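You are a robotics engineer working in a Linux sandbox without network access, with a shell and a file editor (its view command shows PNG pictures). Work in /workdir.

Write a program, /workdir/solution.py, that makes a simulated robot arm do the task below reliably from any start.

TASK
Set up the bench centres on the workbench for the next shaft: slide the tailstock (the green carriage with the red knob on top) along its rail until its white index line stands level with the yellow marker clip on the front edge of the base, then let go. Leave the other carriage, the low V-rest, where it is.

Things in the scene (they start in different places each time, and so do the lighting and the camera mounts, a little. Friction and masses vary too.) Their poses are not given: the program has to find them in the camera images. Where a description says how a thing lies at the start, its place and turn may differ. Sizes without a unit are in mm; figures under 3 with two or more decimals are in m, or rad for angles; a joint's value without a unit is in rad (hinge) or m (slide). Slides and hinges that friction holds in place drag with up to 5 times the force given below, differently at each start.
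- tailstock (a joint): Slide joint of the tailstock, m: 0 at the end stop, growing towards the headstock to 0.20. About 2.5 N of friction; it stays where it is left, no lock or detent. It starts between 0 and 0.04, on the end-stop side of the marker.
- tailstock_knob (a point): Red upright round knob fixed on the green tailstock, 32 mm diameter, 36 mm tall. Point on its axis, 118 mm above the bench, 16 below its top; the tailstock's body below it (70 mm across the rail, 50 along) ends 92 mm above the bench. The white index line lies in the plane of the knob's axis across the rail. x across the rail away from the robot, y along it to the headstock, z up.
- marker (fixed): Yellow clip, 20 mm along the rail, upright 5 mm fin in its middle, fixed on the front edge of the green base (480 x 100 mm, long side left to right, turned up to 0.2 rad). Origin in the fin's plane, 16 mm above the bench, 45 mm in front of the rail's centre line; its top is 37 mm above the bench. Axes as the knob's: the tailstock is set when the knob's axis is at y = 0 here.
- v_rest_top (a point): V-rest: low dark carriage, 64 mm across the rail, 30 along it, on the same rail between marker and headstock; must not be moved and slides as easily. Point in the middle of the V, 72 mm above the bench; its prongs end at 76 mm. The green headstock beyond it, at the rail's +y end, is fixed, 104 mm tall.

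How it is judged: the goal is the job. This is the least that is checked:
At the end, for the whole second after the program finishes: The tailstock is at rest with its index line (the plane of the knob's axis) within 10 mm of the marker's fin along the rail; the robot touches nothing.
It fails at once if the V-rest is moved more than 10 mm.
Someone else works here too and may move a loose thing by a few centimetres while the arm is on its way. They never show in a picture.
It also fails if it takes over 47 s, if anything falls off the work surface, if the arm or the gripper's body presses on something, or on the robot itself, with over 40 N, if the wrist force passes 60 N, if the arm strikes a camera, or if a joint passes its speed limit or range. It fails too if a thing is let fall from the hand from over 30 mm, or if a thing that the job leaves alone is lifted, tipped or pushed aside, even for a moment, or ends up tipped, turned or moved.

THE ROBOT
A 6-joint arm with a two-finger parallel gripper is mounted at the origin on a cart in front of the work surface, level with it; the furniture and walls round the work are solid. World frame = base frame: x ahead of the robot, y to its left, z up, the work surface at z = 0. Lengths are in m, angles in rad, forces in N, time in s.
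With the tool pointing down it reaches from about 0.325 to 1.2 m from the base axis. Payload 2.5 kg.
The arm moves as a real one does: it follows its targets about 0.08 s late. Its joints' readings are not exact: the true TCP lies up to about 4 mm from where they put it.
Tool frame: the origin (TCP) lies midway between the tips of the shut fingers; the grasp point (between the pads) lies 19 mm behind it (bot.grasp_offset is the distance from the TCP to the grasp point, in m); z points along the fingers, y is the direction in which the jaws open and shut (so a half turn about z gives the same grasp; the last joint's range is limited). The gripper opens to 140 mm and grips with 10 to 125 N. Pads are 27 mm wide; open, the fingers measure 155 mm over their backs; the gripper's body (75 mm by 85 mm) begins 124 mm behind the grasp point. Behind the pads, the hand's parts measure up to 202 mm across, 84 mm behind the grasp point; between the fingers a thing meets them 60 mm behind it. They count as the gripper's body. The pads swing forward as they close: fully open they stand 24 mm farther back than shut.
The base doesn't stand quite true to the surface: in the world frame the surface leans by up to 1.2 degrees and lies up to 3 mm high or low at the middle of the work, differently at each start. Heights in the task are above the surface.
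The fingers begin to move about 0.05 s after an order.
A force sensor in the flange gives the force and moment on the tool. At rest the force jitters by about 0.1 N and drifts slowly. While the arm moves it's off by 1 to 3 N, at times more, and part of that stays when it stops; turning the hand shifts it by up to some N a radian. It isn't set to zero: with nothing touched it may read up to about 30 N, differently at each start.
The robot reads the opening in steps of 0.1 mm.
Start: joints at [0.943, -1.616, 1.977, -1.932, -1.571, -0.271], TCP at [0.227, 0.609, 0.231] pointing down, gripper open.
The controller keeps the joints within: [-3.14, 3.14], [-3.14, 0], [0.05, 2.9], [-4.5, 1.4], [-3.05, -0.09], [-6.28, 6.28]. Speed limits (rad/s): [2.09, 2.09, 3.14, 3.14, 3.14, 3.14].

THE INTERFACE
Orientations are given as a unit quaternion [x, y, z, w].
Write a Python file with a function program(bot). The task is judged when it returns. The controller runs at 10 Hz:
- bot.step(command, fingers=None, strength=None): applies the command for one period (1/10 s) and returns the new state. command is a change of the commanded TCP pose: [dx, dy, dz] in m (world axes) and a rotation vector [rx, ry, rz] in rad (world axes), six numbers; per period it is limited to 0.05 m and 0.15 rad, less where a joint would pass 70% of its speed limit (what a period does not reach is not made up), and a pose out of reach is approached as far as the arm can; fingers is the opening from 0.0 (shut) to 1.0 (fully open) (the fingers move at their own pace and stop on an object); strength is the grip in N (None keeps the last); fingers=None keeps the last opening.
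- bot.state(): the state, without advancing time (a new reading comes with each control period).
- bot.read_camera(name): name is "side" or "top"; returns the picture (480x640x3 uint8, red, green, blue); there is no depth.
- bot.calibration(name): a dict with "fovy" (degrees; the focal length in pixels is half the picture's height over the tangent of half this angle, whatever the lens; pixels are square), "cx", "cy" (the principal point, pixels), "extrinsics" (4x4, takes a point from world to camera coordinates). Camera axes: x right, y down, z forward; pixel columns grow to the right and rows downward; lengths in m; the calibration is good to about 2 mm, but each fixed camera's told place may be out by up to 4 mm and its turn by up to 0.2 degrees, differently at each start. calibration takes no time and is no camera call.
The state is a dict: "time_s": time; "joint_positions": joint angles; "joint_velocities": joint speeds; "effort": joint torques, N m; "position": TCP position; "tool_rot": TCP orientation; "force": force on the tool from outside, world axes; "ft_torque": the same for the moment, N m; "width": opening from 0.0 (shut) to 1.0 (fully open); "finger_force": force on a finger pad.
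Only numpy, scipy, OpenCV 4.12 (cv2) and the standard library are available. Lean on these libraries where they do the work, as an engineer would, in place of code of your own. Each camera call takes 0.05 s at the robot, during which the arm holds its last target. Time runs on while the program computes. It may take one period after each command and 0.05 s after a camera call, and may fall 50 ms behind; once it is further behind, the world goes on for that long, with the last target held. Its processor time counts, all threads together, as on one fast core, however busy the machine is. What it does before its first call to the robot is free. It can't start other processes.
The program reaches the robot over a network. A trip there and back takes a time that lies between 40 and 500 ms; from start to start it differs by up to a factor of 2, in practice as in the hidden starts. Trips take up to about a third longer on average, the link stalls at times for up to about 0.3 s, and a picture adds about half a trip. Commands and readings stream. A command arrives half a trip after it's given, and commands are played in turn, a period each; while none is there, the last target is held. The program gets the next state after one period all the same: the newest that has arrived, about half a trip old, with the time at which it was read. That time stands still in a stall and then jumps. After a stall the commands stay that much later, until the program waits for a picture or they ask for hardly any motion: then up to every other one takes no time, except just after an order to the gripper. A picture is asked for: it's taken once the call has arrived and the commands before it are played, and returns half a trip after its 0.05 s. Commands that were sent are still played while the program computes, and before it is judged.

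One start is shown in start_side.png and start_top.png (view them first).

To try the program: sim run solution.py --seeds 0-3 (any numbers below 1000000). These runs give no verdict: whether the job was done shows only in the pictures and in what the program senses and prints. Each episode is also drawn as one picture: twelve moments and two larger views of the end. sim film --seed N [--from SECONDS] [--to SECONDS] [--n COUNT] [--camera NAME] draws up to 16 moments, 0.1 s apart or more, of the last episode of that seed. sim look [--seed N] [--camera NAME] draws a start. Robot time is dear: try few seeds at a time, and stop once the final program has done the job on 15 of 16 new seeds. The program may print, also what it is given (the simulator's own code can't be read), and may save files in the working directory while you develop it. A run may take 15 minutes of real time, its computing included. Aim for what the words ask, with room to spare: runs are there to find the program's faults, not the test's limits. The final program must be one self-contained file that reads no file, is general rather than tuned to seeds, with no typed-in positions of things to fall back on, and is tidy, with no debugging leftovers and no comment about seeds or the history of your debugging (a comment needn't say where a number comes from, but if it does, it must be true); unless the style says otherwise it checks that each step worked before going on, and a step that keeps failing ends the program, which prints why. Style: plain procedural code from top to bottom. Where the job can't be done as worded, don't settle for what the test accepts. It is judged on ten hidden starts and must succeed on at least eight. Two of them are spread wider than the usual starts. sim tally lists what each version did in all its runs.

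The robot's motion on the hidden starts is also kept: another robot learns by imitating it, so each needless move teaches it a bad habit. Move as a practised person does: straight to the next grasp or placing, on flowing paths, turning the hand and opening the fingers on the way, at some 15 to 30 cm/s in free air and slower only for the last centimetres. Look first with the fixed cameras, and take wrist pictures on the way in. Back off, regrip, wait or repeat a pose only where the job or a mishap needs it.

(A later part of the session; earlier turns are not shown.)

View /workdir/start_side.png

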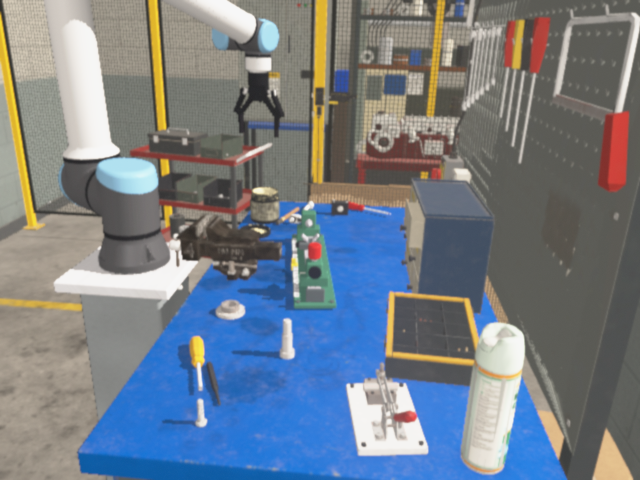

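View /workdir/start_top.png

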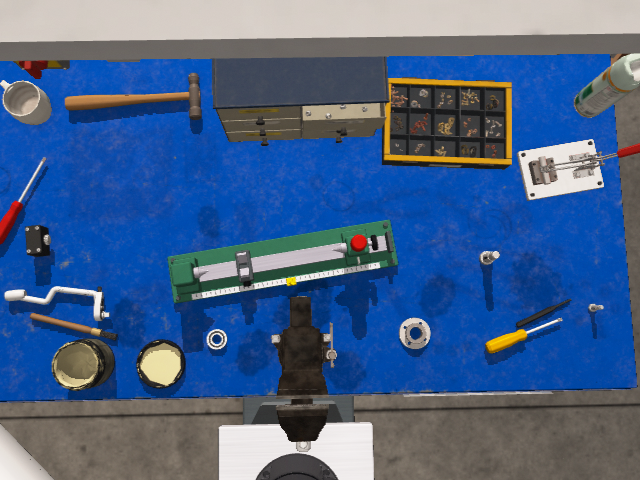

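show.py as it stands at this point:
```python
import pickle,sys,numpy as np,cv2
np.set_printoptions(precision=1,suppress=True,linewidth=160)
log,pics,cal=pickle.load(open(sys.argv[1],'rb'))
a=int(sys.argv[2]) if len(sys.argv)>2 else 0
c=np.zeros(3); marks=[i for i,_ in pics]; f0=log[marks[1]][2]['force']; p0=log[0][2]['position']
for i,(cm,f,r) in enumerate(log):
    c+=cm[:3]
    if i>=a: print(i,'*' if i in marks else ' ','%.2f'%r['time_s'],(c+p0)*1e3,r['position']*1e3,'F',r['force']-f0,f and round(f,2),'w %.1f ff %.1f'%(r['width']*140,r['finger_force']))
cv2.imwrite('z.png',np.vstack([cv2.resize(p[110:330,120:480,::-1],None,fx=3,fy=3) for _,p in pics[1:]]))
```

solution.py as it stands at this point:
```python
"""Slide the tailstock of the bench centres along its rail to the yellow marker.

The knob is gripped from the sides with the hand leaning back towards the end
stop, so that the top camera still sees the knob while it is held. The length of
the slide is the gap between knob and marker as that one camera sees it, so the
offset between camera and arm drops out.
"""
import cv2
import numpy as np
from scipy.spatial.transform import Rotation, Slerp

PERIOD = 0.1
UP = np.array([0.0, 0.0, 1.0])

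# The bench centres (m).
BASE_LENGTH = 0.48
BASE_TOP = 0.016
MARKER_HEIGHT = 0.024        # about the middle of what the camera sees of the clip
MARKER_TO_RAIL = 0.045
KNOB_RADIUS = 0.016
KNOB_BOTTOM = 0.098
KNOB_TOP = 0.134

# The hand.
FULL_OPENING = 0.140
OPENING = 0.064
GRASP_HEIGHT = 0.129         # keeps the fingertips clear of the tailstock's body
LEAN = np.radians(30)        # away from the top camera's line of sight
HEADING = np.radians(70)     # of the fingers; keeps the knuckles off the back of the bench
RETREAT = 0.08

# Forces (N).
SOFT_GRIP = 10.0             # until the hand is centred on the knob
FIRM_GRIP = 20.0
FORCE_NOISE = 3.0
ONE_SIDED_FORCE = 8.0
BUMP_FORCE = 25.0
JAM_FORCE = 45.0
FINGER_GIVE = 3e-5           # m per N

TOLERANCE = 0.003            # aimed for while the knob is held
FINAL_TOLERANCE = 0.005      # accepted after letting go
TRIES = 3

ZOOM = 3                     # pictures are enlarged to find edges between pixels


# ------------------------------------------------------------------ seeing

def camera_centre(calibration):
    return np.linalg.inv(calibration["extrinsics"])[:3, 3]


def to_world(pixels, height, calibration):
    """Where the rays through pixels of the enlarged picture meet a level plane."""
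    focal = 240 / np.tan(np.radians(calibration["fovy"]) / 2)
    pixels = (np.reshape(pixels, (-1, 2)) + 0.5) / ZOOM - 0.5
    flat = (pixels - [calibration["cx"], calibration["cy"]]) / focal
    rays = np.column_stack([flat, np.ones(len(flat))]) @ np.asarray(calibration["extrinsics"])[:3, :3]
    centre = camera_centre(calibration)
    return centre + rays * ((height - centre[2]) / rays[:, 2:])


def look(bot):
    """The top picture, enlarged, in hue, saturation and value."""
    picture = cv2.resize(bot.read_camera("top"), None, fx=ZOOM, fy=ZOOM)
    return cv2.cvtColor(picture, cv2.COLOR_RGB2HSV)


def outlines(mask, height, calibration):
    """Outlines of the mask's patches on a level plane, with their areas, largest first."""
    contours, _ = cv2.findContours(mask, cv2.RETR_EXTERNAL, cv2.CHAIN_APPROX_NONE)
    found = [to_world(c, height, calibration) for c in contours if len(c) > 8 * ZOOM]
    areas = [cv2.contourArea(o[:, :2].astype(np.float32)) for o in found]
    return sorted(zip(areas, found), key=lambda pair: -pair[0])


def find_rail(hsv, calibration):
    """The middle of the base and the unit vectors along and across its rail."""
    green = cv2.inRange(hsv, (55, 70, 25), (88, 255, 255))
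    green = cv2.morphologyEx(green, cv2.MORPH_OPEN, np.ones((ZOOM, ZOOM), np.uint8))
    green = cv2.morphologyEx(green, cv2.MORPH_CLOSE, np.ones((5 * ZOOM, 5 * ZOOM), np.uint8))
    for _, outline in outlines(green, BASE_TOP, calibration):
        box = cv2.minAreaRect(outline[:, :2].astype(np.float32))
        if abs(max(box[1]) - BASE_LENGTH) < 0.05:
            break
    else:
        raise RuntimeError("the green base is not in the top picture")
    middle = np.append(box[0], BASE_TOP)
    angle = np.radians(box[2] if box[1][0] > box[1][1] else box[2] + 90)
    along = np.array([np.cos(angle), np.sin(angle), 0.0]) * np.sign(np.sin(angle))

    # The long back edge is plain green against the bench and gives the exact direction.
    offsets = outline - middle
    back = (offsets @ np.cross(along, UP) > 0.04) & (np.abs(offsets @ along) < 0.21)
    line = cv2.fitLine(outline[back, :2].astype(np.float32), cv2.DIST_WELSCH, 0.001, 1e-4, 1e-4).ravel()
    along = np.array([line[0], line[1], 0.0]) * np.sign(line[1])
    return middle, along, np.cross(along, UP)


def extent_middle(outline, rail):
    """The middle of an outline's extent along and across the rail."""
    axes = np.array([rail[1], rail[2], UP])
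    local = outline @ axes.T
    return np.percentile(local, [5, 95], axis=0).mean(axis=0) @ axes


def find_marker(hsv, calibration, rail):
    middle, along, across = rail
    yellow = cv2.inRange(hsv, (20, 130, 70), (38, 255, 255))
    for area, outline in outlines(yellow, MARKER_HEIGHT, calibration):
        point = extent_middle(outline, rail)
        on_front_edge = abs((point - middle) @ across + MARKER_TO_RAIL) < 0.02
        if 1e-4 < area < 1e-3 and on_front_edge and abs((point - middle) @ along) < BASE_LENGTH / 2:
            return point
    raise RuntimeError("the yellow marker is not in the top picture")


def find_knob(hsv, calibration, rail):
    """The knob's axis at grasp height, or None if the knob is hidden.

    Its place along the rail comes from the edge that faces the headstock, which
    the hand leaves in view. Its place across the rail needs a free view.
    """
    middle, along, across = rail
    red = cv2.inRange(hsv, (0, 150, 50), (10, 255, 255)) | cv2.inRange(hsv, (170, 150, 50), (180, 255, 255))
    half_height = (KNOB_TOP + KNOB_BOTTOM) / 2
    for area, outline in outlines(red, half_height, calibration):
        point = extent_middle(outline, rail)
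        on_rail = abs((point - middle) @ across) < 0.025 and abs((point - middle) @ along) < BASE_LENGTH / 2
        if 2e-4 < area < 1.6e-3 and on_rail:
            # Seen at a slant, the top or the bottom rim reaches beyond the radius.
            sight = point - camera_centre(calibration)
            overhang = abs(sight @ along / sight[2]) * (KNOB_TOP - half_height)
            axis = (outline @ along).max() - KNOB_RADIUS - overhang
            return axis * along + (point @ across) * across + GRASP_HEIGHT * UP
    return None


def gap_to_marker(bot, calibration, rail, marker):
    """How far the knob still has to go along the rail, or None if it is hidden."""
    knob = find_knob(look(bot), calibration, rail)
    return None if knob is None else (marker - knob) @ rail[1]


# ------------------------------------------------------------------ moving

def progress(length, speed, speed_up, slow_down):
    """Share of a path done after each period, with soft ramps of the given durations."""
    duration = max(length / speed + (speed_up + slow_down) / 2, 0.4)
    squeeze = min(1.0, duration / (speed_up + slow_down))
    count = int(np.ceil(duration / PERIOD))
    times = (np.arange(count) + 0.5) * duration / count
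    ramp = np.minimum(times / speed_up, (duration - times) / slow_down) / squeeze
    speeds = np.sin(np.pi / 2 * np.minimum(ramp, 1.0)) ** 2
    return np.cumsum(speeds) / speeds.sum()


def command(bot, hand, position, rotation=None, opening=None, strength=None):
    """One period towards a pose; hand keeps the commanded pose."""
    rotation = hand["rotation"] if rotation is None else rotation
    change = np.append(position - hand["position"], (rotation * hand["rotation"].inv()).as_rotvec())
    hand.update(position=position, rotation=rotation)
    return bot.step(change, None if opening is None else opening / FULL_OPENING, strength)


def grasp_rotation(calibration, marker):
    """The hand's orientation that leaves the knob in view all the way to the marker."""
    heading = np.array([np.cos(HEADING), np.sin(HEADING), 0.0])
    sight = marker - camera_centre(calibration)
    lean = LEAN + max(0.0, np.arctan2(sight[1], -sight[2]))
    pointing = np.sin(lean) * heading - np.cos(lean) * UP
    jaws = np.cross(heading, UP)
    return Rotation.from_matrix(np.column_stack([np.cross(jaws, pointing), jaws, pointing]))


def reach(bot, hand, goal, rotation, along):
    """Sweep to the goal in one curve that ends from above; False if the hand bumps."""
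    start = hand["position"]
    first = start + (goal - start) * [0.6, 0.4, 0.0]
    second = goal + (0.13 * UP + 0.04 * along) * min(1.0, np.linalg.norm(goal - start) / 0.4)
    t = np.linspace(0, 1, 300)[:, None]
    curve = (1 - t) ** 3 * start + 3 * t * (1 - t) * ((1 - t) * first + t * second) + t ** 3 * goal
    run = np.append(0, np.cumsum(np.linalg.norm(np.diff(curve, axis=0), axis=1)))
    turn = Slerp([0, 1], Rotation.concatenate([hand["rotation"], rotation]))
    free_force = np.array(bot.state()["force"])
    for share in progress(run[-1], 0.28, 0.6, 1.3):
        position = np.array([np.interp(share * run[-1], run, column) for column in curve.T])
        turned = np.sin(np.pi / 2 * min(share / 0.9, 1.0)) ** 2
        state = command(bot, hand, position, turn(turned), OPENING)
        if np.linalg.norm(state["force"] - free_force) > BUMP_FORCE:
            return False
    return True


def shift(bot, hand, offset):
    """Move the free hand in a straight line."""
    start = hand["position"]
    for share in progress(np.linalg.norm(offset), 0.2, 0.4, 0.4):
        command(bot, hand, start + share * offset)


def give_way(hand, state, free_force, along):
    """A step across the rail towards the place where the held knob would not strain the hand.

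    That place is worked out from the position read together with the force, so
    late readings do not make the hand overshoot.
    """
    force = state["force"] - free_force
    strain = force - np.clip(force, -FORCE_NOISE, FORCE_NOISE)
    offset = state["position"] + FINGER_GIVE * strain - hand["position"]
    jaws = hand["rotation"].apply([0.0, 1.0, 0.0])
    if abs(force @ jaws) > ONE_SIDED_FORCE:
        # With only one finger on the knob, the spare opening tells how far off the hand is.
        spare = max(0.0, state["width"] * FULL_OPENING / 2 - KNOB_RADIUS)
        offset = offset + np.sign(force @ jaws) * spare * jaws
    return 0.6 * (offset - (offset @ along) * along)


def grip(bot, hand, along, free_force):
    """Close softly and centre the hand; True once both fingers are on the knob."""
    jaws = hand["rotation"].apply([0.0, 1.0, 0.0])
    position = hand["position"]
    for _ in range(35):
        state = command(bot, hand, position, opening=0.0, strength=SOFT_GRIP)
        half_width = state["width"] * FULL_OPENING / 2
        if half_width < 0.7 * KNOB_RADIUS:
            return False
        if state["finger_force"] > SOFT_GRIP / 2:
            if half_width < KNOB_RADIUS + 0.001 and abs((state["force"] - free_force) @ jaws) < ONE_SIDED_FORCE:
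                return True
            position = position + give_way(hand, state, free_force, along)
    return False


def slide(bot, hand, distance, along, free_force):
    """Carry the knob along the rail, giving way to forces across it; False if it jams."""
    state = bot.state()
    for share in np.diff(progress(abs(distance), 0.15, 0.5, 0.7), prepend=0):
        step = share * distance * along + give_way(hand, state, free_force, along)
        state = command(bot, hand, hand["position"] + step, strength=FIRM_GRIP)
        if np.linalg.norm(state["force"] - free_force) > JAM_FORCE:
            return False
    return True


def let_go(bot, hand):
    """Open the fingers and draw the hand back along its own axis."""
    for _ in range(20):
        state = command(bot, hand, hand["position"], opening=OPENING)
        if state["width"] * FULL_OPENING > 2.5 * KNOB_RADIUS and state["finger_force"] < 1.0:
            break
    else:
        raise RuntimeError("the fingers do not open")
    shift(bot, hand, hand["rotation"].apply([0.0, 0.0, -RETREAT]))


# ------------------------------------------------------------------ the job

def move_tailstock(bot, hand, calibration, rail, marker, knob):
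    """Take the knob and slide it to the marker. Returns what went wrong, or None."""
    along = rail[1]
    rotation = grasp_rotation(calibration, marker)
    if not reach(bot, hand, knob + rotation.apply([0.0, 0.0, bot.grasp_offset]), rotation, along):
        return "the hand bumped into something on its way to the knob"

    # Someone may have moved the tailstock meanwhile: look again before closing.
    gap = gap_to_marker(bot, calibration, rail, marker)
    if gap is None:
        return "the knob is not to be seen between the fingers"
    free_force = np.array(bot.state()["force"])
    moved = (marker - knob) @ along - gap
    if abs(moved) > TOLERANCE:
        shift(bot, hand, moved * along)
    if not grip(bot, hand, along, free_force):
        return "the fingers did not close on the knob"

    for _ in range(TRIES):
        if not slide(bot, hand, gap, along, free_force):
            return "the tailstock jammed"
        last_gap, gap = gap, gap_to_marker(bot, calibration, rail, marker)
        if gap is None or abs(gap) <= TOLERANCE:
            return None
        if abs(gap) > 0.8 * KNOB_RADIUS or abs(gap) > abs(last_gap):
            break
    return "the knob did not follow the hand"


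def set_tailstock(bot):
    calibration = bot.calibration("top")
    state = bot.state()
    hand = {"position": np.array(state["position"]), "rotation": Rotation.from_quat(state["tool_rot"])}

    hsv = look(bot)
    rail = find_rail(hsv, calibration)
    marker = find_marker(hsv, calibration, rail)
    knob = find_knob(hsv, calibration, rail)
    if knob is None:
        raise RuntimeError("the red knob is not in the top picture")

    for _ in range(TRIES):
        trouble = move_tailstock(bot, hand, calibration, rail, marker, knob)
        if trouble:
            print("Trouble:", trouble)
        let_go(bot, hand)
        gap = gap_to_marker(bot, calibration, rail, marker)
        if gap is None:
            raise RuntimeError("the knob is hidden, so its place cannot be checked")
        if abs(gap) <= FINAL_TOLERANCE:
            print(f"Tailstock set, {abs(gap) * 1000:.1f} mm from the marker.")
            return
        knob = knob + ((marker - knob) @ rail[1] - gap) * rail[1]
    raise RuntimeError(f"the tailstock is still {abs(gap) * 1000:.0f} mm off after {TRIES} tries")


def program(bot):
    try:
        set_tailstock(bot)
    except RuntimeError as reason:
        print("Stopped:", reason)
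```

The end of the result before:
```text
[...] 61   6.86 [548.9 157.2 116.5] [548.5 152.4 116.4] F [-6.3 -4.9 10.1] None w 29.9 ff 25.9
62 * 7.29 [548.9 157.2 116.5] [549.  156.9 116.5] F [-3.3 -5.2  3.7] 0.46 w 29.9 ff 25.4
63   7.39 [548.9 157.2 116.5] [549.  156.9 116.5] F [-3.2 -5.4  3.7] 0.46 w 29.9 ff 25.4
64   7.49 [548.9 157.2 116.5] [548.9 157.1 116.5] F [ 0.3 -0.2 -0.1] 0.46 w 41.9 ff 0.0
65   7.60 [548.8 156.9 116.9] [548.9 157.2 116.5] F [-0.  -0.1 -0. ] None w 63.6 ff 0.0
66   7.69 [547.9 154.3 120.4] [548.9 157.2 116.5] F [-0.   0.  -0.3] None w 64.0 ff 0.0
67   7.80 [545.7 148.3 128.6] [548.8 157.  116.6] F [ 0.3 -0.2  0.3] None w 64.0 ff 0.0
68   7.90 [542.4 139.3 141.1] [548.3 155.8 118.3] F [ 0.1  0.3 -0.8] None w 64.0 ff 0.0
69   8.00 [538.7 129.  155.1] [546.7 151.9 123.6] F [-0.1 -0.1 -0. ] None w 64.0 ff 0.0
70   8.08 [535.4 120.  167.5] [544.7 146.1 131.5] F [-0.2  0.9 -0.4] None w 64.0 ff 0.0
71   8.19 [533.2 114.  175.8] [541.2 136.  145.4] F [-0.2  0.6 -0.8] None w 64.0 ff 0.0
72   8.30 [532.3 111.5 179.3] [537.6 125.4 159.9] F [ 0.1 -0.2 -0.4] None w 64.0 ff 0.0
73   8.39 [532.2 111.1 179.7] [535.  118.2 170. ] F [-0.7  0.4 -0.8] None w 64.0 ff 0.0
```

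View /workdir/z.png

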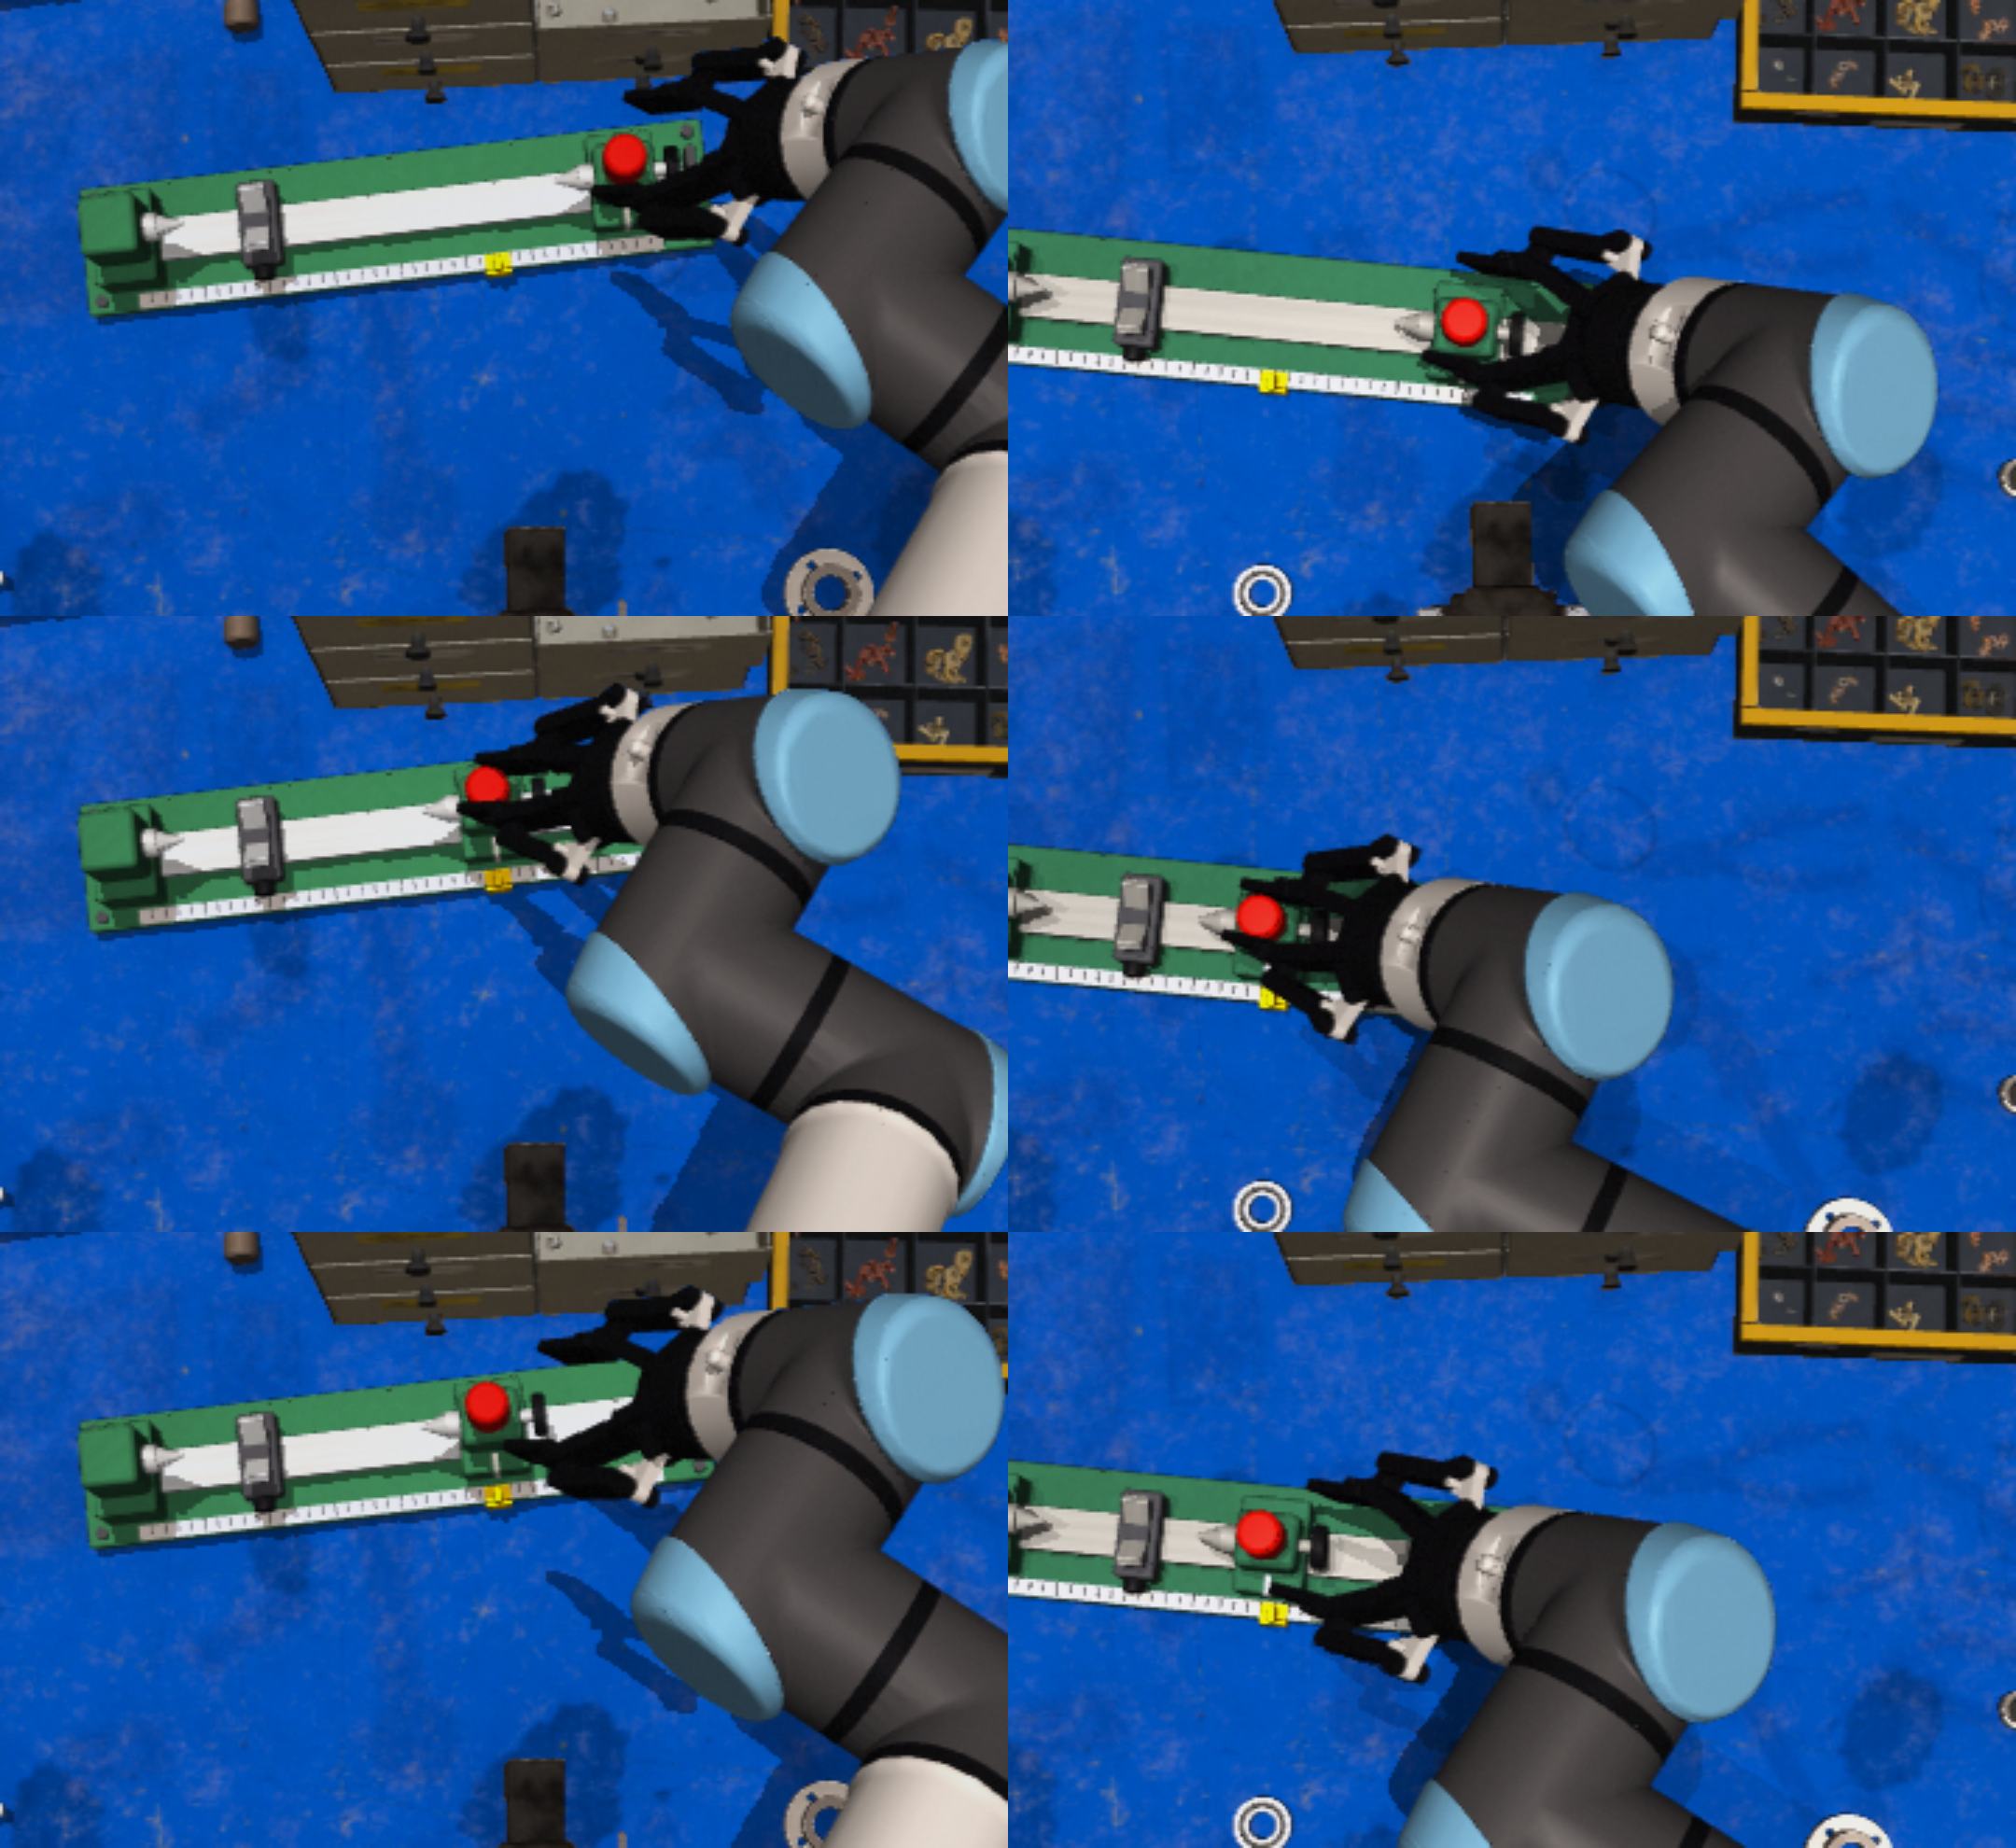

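```bash
cd /workdir; cat > k.py <<'E'
import solution as S,pickle,cv2,numpy as np,glob
out=[]
for f in sorted(glob.glob('log/*')):
    log,pics,cal=pickle.load(open(f,'rb'))
    class B:
        def read_camera(s,n): return pics[0][1]
    h=S.look(B()); r=S.find_rail(h,cal); k=S.find_knob(h,cal,r); m=S.find_marker(h,cal,r)
    red = cv2.inRange(h, (0, 150, 50), (10, 255, 255)) | cv2.inRange(h, (170, 150, 50), (180, 255, 255))
    o=min((o for a,o in S.outlines(red,.116,cal)),key=lambda o:np.linalg.norm(o.mean(0)-k))
    c=S.camera_centre(cal); s=k-c
    print(f,k.round(4),'ext',np.ptp(o@r[1]).round(4),np.ptp(o@r[2]).round(4),'expected extra',(abs(s[:2]/s[2])*.036).round(4),'k-m',((k-m)@r[2]).round(4),'k-c',((k-r[0])@r[2]).round(4),c.round(3))
    p=cal['extrinsics']@np.append(k,1); fo=240/np.tan(np.radians(cal['fovy'])/2); u,v=(3*(p[:2]/p[2]*fo+[cal['cx'],cal['cy']])).astype(int)
    im=cv2.cvtColor(h,cv2.COLOR_HSV2BGR); cv2.drawContours(im,cv2.findContours(red,0,1)[0],-1,(255,255,255),1)
    out.append(cv2.resize(im[v-50:v+50,u-50:u+50],None,fx=4,fy=4,interpolation=0))
cv2.imwrite('z.png',np.hstack(out[:4]))
E
python3 k.py
```

View /workdir/z.png

```text
log/40096.pkl [ 0.6705 -0.0874  0.129 ] ext 0.0317 0.0366 expected extra [0.0086 0.0014] k-m 0.0482 k-c 0.0019 [ 0.366 -0.036  1.411]
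log/63003.pkl [0.5346 0.0066 0.129 ] ext 0.0319 0.0339 expected extra [0.0047 0.0012] k-m 0.046 k-c -0.0003 [ 0.369 -0.035  1.392]
log/87012.pkl [ 0.6346 -0.0787  0.129 ] ext 0.0331 0.0362 expected extra [0.0066 0.0016] k-m 0.0489 k-c 0.0029 [ 0.403 -0.021  1.398]
```

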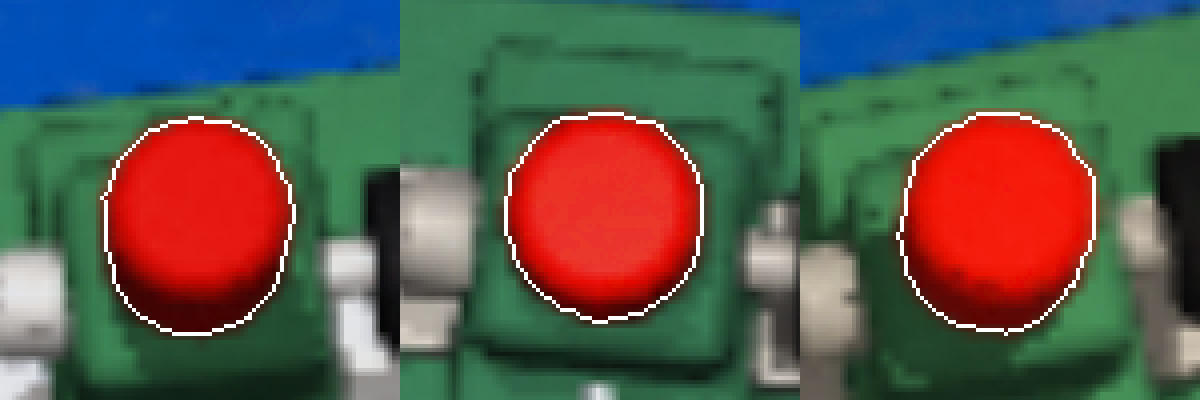

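```bash
cd /workdir; sed -i 's/^FIRM_GRIP = 20.0/FIRM_GRIP = 15.0/; s/progress(abs(distance), 0.15, 0.5, 0.7)/progress(abs(distance), 0.13, 0.5, 0.7)/; s/(0, 150, 50)/(0, 150, 35)/; s/(170, 150, 50)/(170, 150, 35)/' solution.py
cat solution.py wrap.txt > dev.py
for d in 0.035 -0.035; do cat dev.py - > dist.py <<E
_fk=find_knob; _n=[0]
def find_knob(h,c,r):
    k=_fk(h,c,r); _n[0]+=1
    return k+($d)*r[1] if _n[0]==1 else k
E
sim run dist.py --seeds $([ $d = 0.035 ] && echo 43 || echo 9); python3 show.py $(ls -t log/*|head -1) 42; done; sim run dev.py --seeds 46,55,36,100
```

```text
seed 43: ran (11.57 s)
  peaks (forces smoothed over 0.04 s; joint_speed as a share of its limit): {'wrist_N': 24.44, 'joint_speed': 0.42}
  printed:
    Tailstock set, 1.9 mm from the marker.
    log/38607.pkl
seed 43 drawn, picture: /workdir/pics/film_7_43.png
1 run
42   4.51 [ 593.6 -289.9  115.9] [ 590.1 -274.1  139.8] F [-0.5  0.1 -0.1] 0.46 w 64.0 ff 0.0
43   4.62 [ 593.7 -290.7  113.6] [ 592.1 -282.7  129.4] F [ 0.2  0.6 -0.3] 0.46 w 64.0 ff 0.0
44   4.72 [ 593.7 -290.9  112.8] [ 593.  -286.9  122.3] F [-0.3 -0.3 -0. ] 0.46 w 64.0 ff 0.0
45   4.83 [ 593.7 -290.9  112.7] [ 593.4 -289.2  117.3] F [-0.3  0.  -0.8] 0.46 w 64.0 ff 0.0
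46 * 5.33 [ 593.8 -291.7  112.7] [ 593.7 -291.   112.7] F [0. 0. 0.] None w 64.0 ff 0.0
47   5.42 [ 594.6 -297.5  112.7] [ 593.7 -291.   112.7] F [-0.1  0.1 -0.3] None w 64.0 ff 0.0
48   5.53 [ 596.2 -308.3  112.7] [ 593.8 -291.3  112.7] F [-0.5  0.  -0. ] None w 64.0 ff 0.0
49   5.62 [ 597.7 -319.   112.7] [ 594.1 -293.7  112.7] F [-1.2  0.5  0.2] None w 64.0 ff 0.0
50   5.72 [ 598.5 -324.8  112.7] [ 595.3 -301.8  112.8] F [-0.6  0.3 -0.1] None w 64.0 ff 0.0
51   5.83 [ 598.6 -325.6  112.7] [ 596.8 -312.5  112.8] F [ 0.4 -0.1 -0.1] None w 64.0 ff 0.0
52   5.92 [ 598.6 -325.6  112.7] [ 597.9 -320.7  112.7] F [ 0.2 -0.3 -0.5] 0.0 w 64.0 ff 0.0
53   6.01 [ 598.6 -325.6  112.7] [ 598.5 -324.8  112.7] F [-0.2 -0.6 -0.1] 0.0 w 64.0 ff 0.0
54   6.12 [ 598.6 -325.6  112.7] [ 598.6 -325.7  112.7] F [-0.6  0.1 -0.4] 0.0 w 52.1 ff 0.0
55   6.23 [ 598.6 -325.6  112.7] [ 597.9 -325.5  112.7] F [-18.4   2.1  14.8] 0.0 w 40.4 ff 8.8
56   6.33 [ 595.7 -326.   112.9] [ 597.8 -325.4  112.8] F [-17.7   1.8  14.4] 0.0 w 40.1 ff 8.8
57   6.42 [ 594.6 -326.2  113. ] [ 597.7 -325.4  112.8] F [-17.9   2.2  14.5] 0.0 w 40.1 ff 8.8
58   6.53 [ 594.1 -326.2  113.1] [ 596.5 -325.5  112.9] F [-17.6   3.1  15.6] 0.0 w 37.6 ff 8.8
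59   6.61 [ 593.9 -326.3  113.2] [ 594.8 -325.8  113.1] F [-18.4   2.8  15.8] 0.0 w 33.7 ff 9.0
60   6.72 [ 593.7 -326.3  113.4] [ 593.7 -326.   113.3] F [-16.1   3.5  15. ] 0.0 w 31.2 ff 9.1
61   6.83 [ 593.5 -326.3  113.5] [ 593.5 -326.   113.3] F [-10.1   3.6  10.2] 0.0 w 31.1 ff 9.3
62   6.92 [ 593.4 -326.3  113.5] [ 593.5 -326.   113.3] F [-6.5  3.   6.7] 0.0 w 31.1 ff 9.5
63   7.03 [ 593.4 -326.1  113.5] [ 593.4 -325.9  113.4] F [-3.6  2.6  2.3] None w 31.1 ff 9.7
64   7.12 [ 593.1 -323.9  113.4] [ 593.3 -325.9  113.4] F [-2.9  1.7  6. ] None w 30.6 ff 17.7
65   7.22 [ 592.3 -318.4  113.5] [ 593.3 -325.9  113.4] F [-1.8  2.   1.5] None w 30.6 ff 17.2
66   7.32 [ 591.  -309.5  113.4] [ 593.3 -325.6  113.5] F [-0.5 -6.4 -2.5] None w 30.6 ff 17.1
67   7.41 [ 589.4 -298.1  113.4] [ 592.9 -323.4  113.4] F [ 0.7 -6.3 -4.2] None w 30.6 ff 16.9
68   7.53 [ 587.7 -286.   113.4] [ 591.9 -316.1  113.4] F [ 2.4 -6.7 -5.6] None w 30.6 ff 16.8
69   7.63 [ 586.  -273.9  113.3] [ 590.4 -305.4  113.2] F [ 3.4 -6.  -8.7] None w 30.6 ff 16.5
70   7.73 [ 584.2 -261.8  113.2] [ 588.7 -293.7  113.1] F [  4.4  -6.1 -10.4] None w 30.6 ff 16.4
71   7.83 [ 582.6 -250.2  113. ] [ 587.2 -282.5  113.1] F [  5.7  -5.7 -12.9] None w 30.6 ff 16.3
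72   7.92 [ 581.2 -240.   112.9] [ 585.5 -270.4  112.9] F [  7.2  -5.8 -13.5] None w 30.6 ff 16.3
73   8.03 [ 580.1 -232.1  112.7] [ 583.8 -258.5  112.8] F [  6.6  -4.6 -12.1] None w 30.6 ff 16.3
74   8.11 [ 579.4 -226.6  112.6] [ 582.5 -249.1  112.7] F [  6.8  -4.8 -12.3] None w 30.6 ff 16.4
75   8.22 [ 579.  -223.5  112.5] [ 581.1 -238.6  112.6] F [  6.3  -5.5 -10.8] None w 30.6 ff 16.5
76   8.33 [ 578.9 -222.3  112.4] [ 580.  -230.3  112.5] F [ 5.3 -4.7 -8.1] None w 30.6 ff 16.6
77   8.43 [ 578.9 -222.2  112.4] [ 579.4 -226.1  112.5] F [ 4.7 -5.1 -7.1] None w 30.6 ff 16.7
78 * 8.86 [ 578.9 -222.2  112.4] [ 579.  -222.7  112.4] F [ 1.9 -5.4 -4.5] 0.46 w 30.6 ff 17.0
79   8.97 [ 578.9 -222.2  112.4] [ 579.  -222.7  112.4] F [ 2.1 -5.  -4.2] 0.46 w 30.6 ff 17.0
80   9.03 [ 578.9 -222.2  112.4] [ 578.9 -222.3  112.3] F [-0.2 -0.1 -0. ] 0.46 w 42.5 ff 0.0
81   9.16 [ 578.8 -222.6  113. ] [ 578.9 -222.2  112.4] F [-0.5 -0.3  0.2] None w 63.9 ff 0.0
82   9.25 [ 577.7 -225.5  118.4] [ 578.9 -222.2  112.4] F [-0.2 -0.3  0.2] None w 64.0 ff 0.0
83   9.36 [ 575.3 -232.   130.4] [ 578.8 -222.4  112.6] F [-0.5 -0.5  0. ] None w 64.0 ff 0.0
84   9.45 [ 572. -241.  147.] [ 578.2 -223.4  114.8] F [ 0.1  0.5 -0.7] None w 64.0 ff 0.0
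85   9.56 [ 568.8 -250.   163.7] [ 576.5 -227.9  123. ] F [ 0.4 -0.2 -0.7] None w 64.0 ff 0.0
86   9.66 [ 566.4 -256.5  175.7] [ 573.9 -235.4  136.8] F [ 0.4  0.2 -0.1] None w 64.0 ff 0.0
87   9.72 [ 565.3 -259.4  181. ] [ 571.9 -241.5  147.9] F [-0.3 -0.1  0.5] None w 64.0 ff 0.0
88   9.86 [ 565.2 -259.8  181.7] [ 568.  -252.7  168.4] F [-0.2 -0.4 -0.2] None w 64.0 ff 0.0
seed 9: stopped at 7.82 s: the arm or the gripper's body pressed on something with over 40 N (arm upper on vice_c8) (7.82 s)
  peaks (forces smoothed over 0.04 s; joint_speed as a share of its limit): {'wrist_N': 24.09, 'joint_speed': 0.47}
  printed:
    Trouble: the fingers did not close on the knob
    log/59152.pkl
seed 9 drawn, picture: /workdir/pics/film_8_9.png
1 run
42   4.51 [ 593.6 -289.9  115.9] [ 590.1 -274.1  139.8] F [-0.5  0.1 -0.1] 0.46 w 64.0 ff 0.0
43   4.62 [ 593.7 -290.7  113.6] [ 592.1 -282.7  129.4] F [ 0.2  0.6 -0.3] 0.46 w 64.0 ff 0.0
44   4.72 [ 593.7 -290.9  112.8] [ 593.  -286.9  122.3] F [-0.3 -0.3 -0. ] 0.46 w 64.0 ff 0.0
45   4.83 [ 593.7 -290.9  112.7] [ 593.4 -289.2  117.3] F [-0.3  0.  -0.8] 0.46 w 64.0 ff 0.0
46 * 5.33 [ 593.8 -291.7  112.7] [ 593.7 -291.   112.7] F [0. 0. 0.] None w 64.0 ff 0.0
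47   5.42 [ 594.6 -297.5  112.7] [ 593.7 -291.   112.7] F [-0.1  0.1 -0.3] None w 64.0 ff 0.0
48   5.53 [ 596.2 -308.3  112.7] [ 593.8 -291.3  112.7] F [-0.5  0.  -0. ] None w 64.0 ff 0.0
49   5.62 [ 597.7 -319.   112.7] [ 594.1 -293.7  112.7] F [-1.2  0.5  0.2] None w 64.0 ff 0.0
50   5.72 [ 598.5 -324.8  112.7] [ 595.3 -301.8  112.8] F [-0.6  0.3 -0.1] None w 64.0 ff 0.0
51   5.83 [ 598.6 -325.6  112.7] [ 596.8 -312.5  112.8] F [ 0.4 -0.1 -0.1] None w 64.0 ff 0.0
52   5.92 [ 598.6 -325.6  112.7] [ 597.9 -320.7  112.7] F [ 0.2 -0.3 -0.5] 0.0 w 64.0 ff 0.0
53   6.01 [ 598.6 -325.6  112.7] [ 598.5 -324.8  112.7] F [-0.2 -0.6 -0.1] 0.0 w 64.0 ff 0.0
54   6.12 [ 598.6 -325.6  112.7] [ 598.6 -325.7  112.7] F [-0.6  0.1 -0.4] 0.0 w 52.1 ff 0.0
55   6.23 [ 598.6 -325.6  112.7] [ 597.9 -325.5  112.7] F [-18.4   2.1  14.8] 0.0 w 40.4 ff 8.8
56   6.33 [ 595.7 -326.   112.9] [ 597.8 -325.4  112.8] F [-17.7   1.8  14.4] 0.0 w 40.1 ff 8.8
57   6.42 [ 594.6 -326.2  113. ] [ 597.7 -325.4  112.8] F [-17.9   2.2  14.5] 0.0 w 40.1 ff 8.8
58   6.53 [ 594.1 -326.2  113.1] [ 596.5 -325.5  112.9] F [-17.6   3.1  15.6] 0.0 w 37.6 ff 8.8
59   6.61 [ 593.9 -326.3  113.2] [ 594.8 -325.8  113.1] F [-18.4   2.8  15.8] 0.0 w 33.7 ff 9.0
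60   6.72 [ 593.7 -326.3  113.4] [ 593.7 -326.   113.3] F [-16.1   3.5  15. ] 0.0 w 31.2 ff 9.1
61   6.83 [ 593.5 -326.3  113.5] [ 593.5 -326.   113.3] F [-10.1   3.6  10.2] 0.0 w 31.1 ff 9.3
62   6.92 [ 593.4 -326.3  113.5] [ 593.5 -326.   113.3] F [-6.5  3.   6.7] 0.0 w 31.1 ff 9.5
63   7.03 [ 593.4 -326.1  113.5] [ 593.4 -325.9  113.4] F [-3.6  2.6  2.3] None w 31.1 ff 9.7
64   7.12 [ 593.1 -323.9  113.4] [ 593.3 -325.9  113.4] F [-2.9  1.7  6. ] None w 30.6 ff 17.7
65   7.22 [ 592.3 -318.4  113.5] [ 593.3 -325.9  113.4] F [-1.8  2.   1.5] None w 30.6 ff 17.2
66   7.32 [ 591.  -309.5  113.4] [ 593.3 -325.6  113.5] F [-0.5 -6.4 -2.5] None w 30.6 ff 17.1
67   7.41 [ 589.4 -298.1  113.4] [ 592.9 -323.4  113.4] F [ 0.7 -6.3 -4.2] None w 30.6 ff 16.9
68   7.53 [ 587.7 -286.   113.4] [ 591.9 -316.1  113.4] F [ 2.4 -6.7 -5.6] None w 30.6 ff 16.8
69   7.63 [ 586.  -273.9  113.3] [ 590.4 -305.4  113.2] F [ 3.4 -6.  -8.7] None w 30.6 ff 16.5
70   7.73 [ 584.2 -261.8  113.2] [ 588.7 -293.7  113.1] F [  4.4  -6.1 -10.4] None w 30.6 ff 16.4
71   7.83 [ 582.6 -250.2  113. ] [ 587.2 -282.5  113.1] F [  5.7  -5.7 -12.9] None w 30.6 ff 16.3
72   7.92 [ 581.2 -240.   112.9] [ 585.5 -270.4  112.9] F [  7.2  -5.8 -13.5] None w 30.6 ff 16.3
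73   8.03 [ 580.1 -232.1  112.7] [ 583.8 -258.5  112.8] F [  6.6  -4.6 -12.1] None w 30.6 ff 16.3
74   8.11 [ 579.4 -226.6  112.6] [ 582.5 -249.1  112.7] F [  6.8  -4.8 -12.3] None w 30.6 ff 16.4
75   8.22 [ 579.  -223.5  112.5] [ 581.1 -238.6  112.6] F [  6.3  -5.5 -10.8] None w 30.6 ff 16.5
76   8.33 [ 578.9 -222.3  112.4] [ 580.  -230.3  112.5] F [ 5.3 -4.7 -8.1] None w 30.6 ff 16.6
77   8.43 [ 578.9 -222.2  112.4] [ 579.4 -226.1  112.5] F [ 4.7 -5.1 -7.1] None w 30.6 ff 16.7
78 * 8.86 [ 578.9 -222.2  112.4] [ 579.  -222.7  112.4] F [ 1.9 -5.4 -4.5] 0.46 w 30.6 ff 17.0
79   8.97 [ 578.9 -222.2  112.4] [ 579.  -222.7  112.4] F [ 2.1 -5.  -4.2] 0.46 w 30.6 ff 17.0
80   9.03 [ 578.9 -222.2  112.4] [ 578.9 -222.3  112.3] F [-0.2 -0.1 -0. ] 0.46 w 42.5 ff 0.0
81   9.16 [ 578.8 -222.6  113. ] [ 578.9 -222.2  112.4] F [-0.5 -0.3  0.2] None w 63.9 ff 0.0
82   9.25 [ 577.7 -225.5  118.4] [ 578.9 -222.2  112.4] F [-0.2 -0.3  0.2] None w 64.0 ff 0.0
83   9.36 [ 575.3 -232.   130.4] [ 578.8 -222.4  112.6] F [-0.5 -0.5  0. ] None w 64.0 ff 0.0
84   9.45 [ 572. -241.  147.] [ 578.2 -223.4  114.8] F [ 0.1  0.5 -0.7] None w 64.0 ff 0.0
85   9.56 [ 568.8 -250.   163.7] [ 576.5 -227.9  123. ] F [ 0.4 -0.2 -0.7] None w 64.0 ff 0.0
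86   9.66 [ 566.4 -256.5  175.7] [ 573.9 -235.4  136.8] F [ 0.4  0.2 -0.1] None w 64.0 ff 0.0
87   9.72 [ 565.3 -259.4  181. ] [ 571.9 -241.5  147.9] F [-0.3 -0.1  0.5] None w 64.0 ff 0.0
88   9.86 [ 565.2 -259.8  181.7] [ 568.  -252.7  168.4] F [-0.2 -0.4 -0.2] None w 64.0 ff 0.0
seed 46: ran (10.23 s)
  peaks (forces smoothed over 0.04 s; joint_speed as a share of its limit): {'wrist_N': 24.43, 'joint_speed': 0.43}
  printed:
    Tailstock set, 2.9 mm from the marker.
    log/52676.pkl
seed 55: ran (9.48 s)
  peaks (forces smoothed over 0.04 s; joint_speed as a share of its limit): {'wrist_N': 14.06, 'joint_speed': 0.44}
  printed:
    Tailstock set, 0.8 mm from the marker.
    log/32227.pkl
seed 36: ran (9.59 s)
  peaks (forces smoothed over 0.04 s; joint_speed as a share of its limit): {'wrist_N': 29.73, 'joint_speed': 0.51}
  printed:
    Tailstock set, 1.0 mm from the marker.
    log/40663.pkl
seed 100: ran (9.83 s)
  peaks (forces smoothed over 0.04 s; joint_speed as a share of its limit): {'wrist_N': 25.4, 'joint_speed': 0.39}
  printed:
    Tailstock set, 0.5 mm from the marker.
    log/57089.pkl
seed 36 drawn, picture: /workdir/pics/film_12_36.png
seed 46 drawn, picture: /workdir/pics/film_12_46.png
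seed 55 drawn, picture: /workdir/pics/film_12_55.png
seed 100 drawn, picture: /workdir/pics/film_12_100.png
4 run
```

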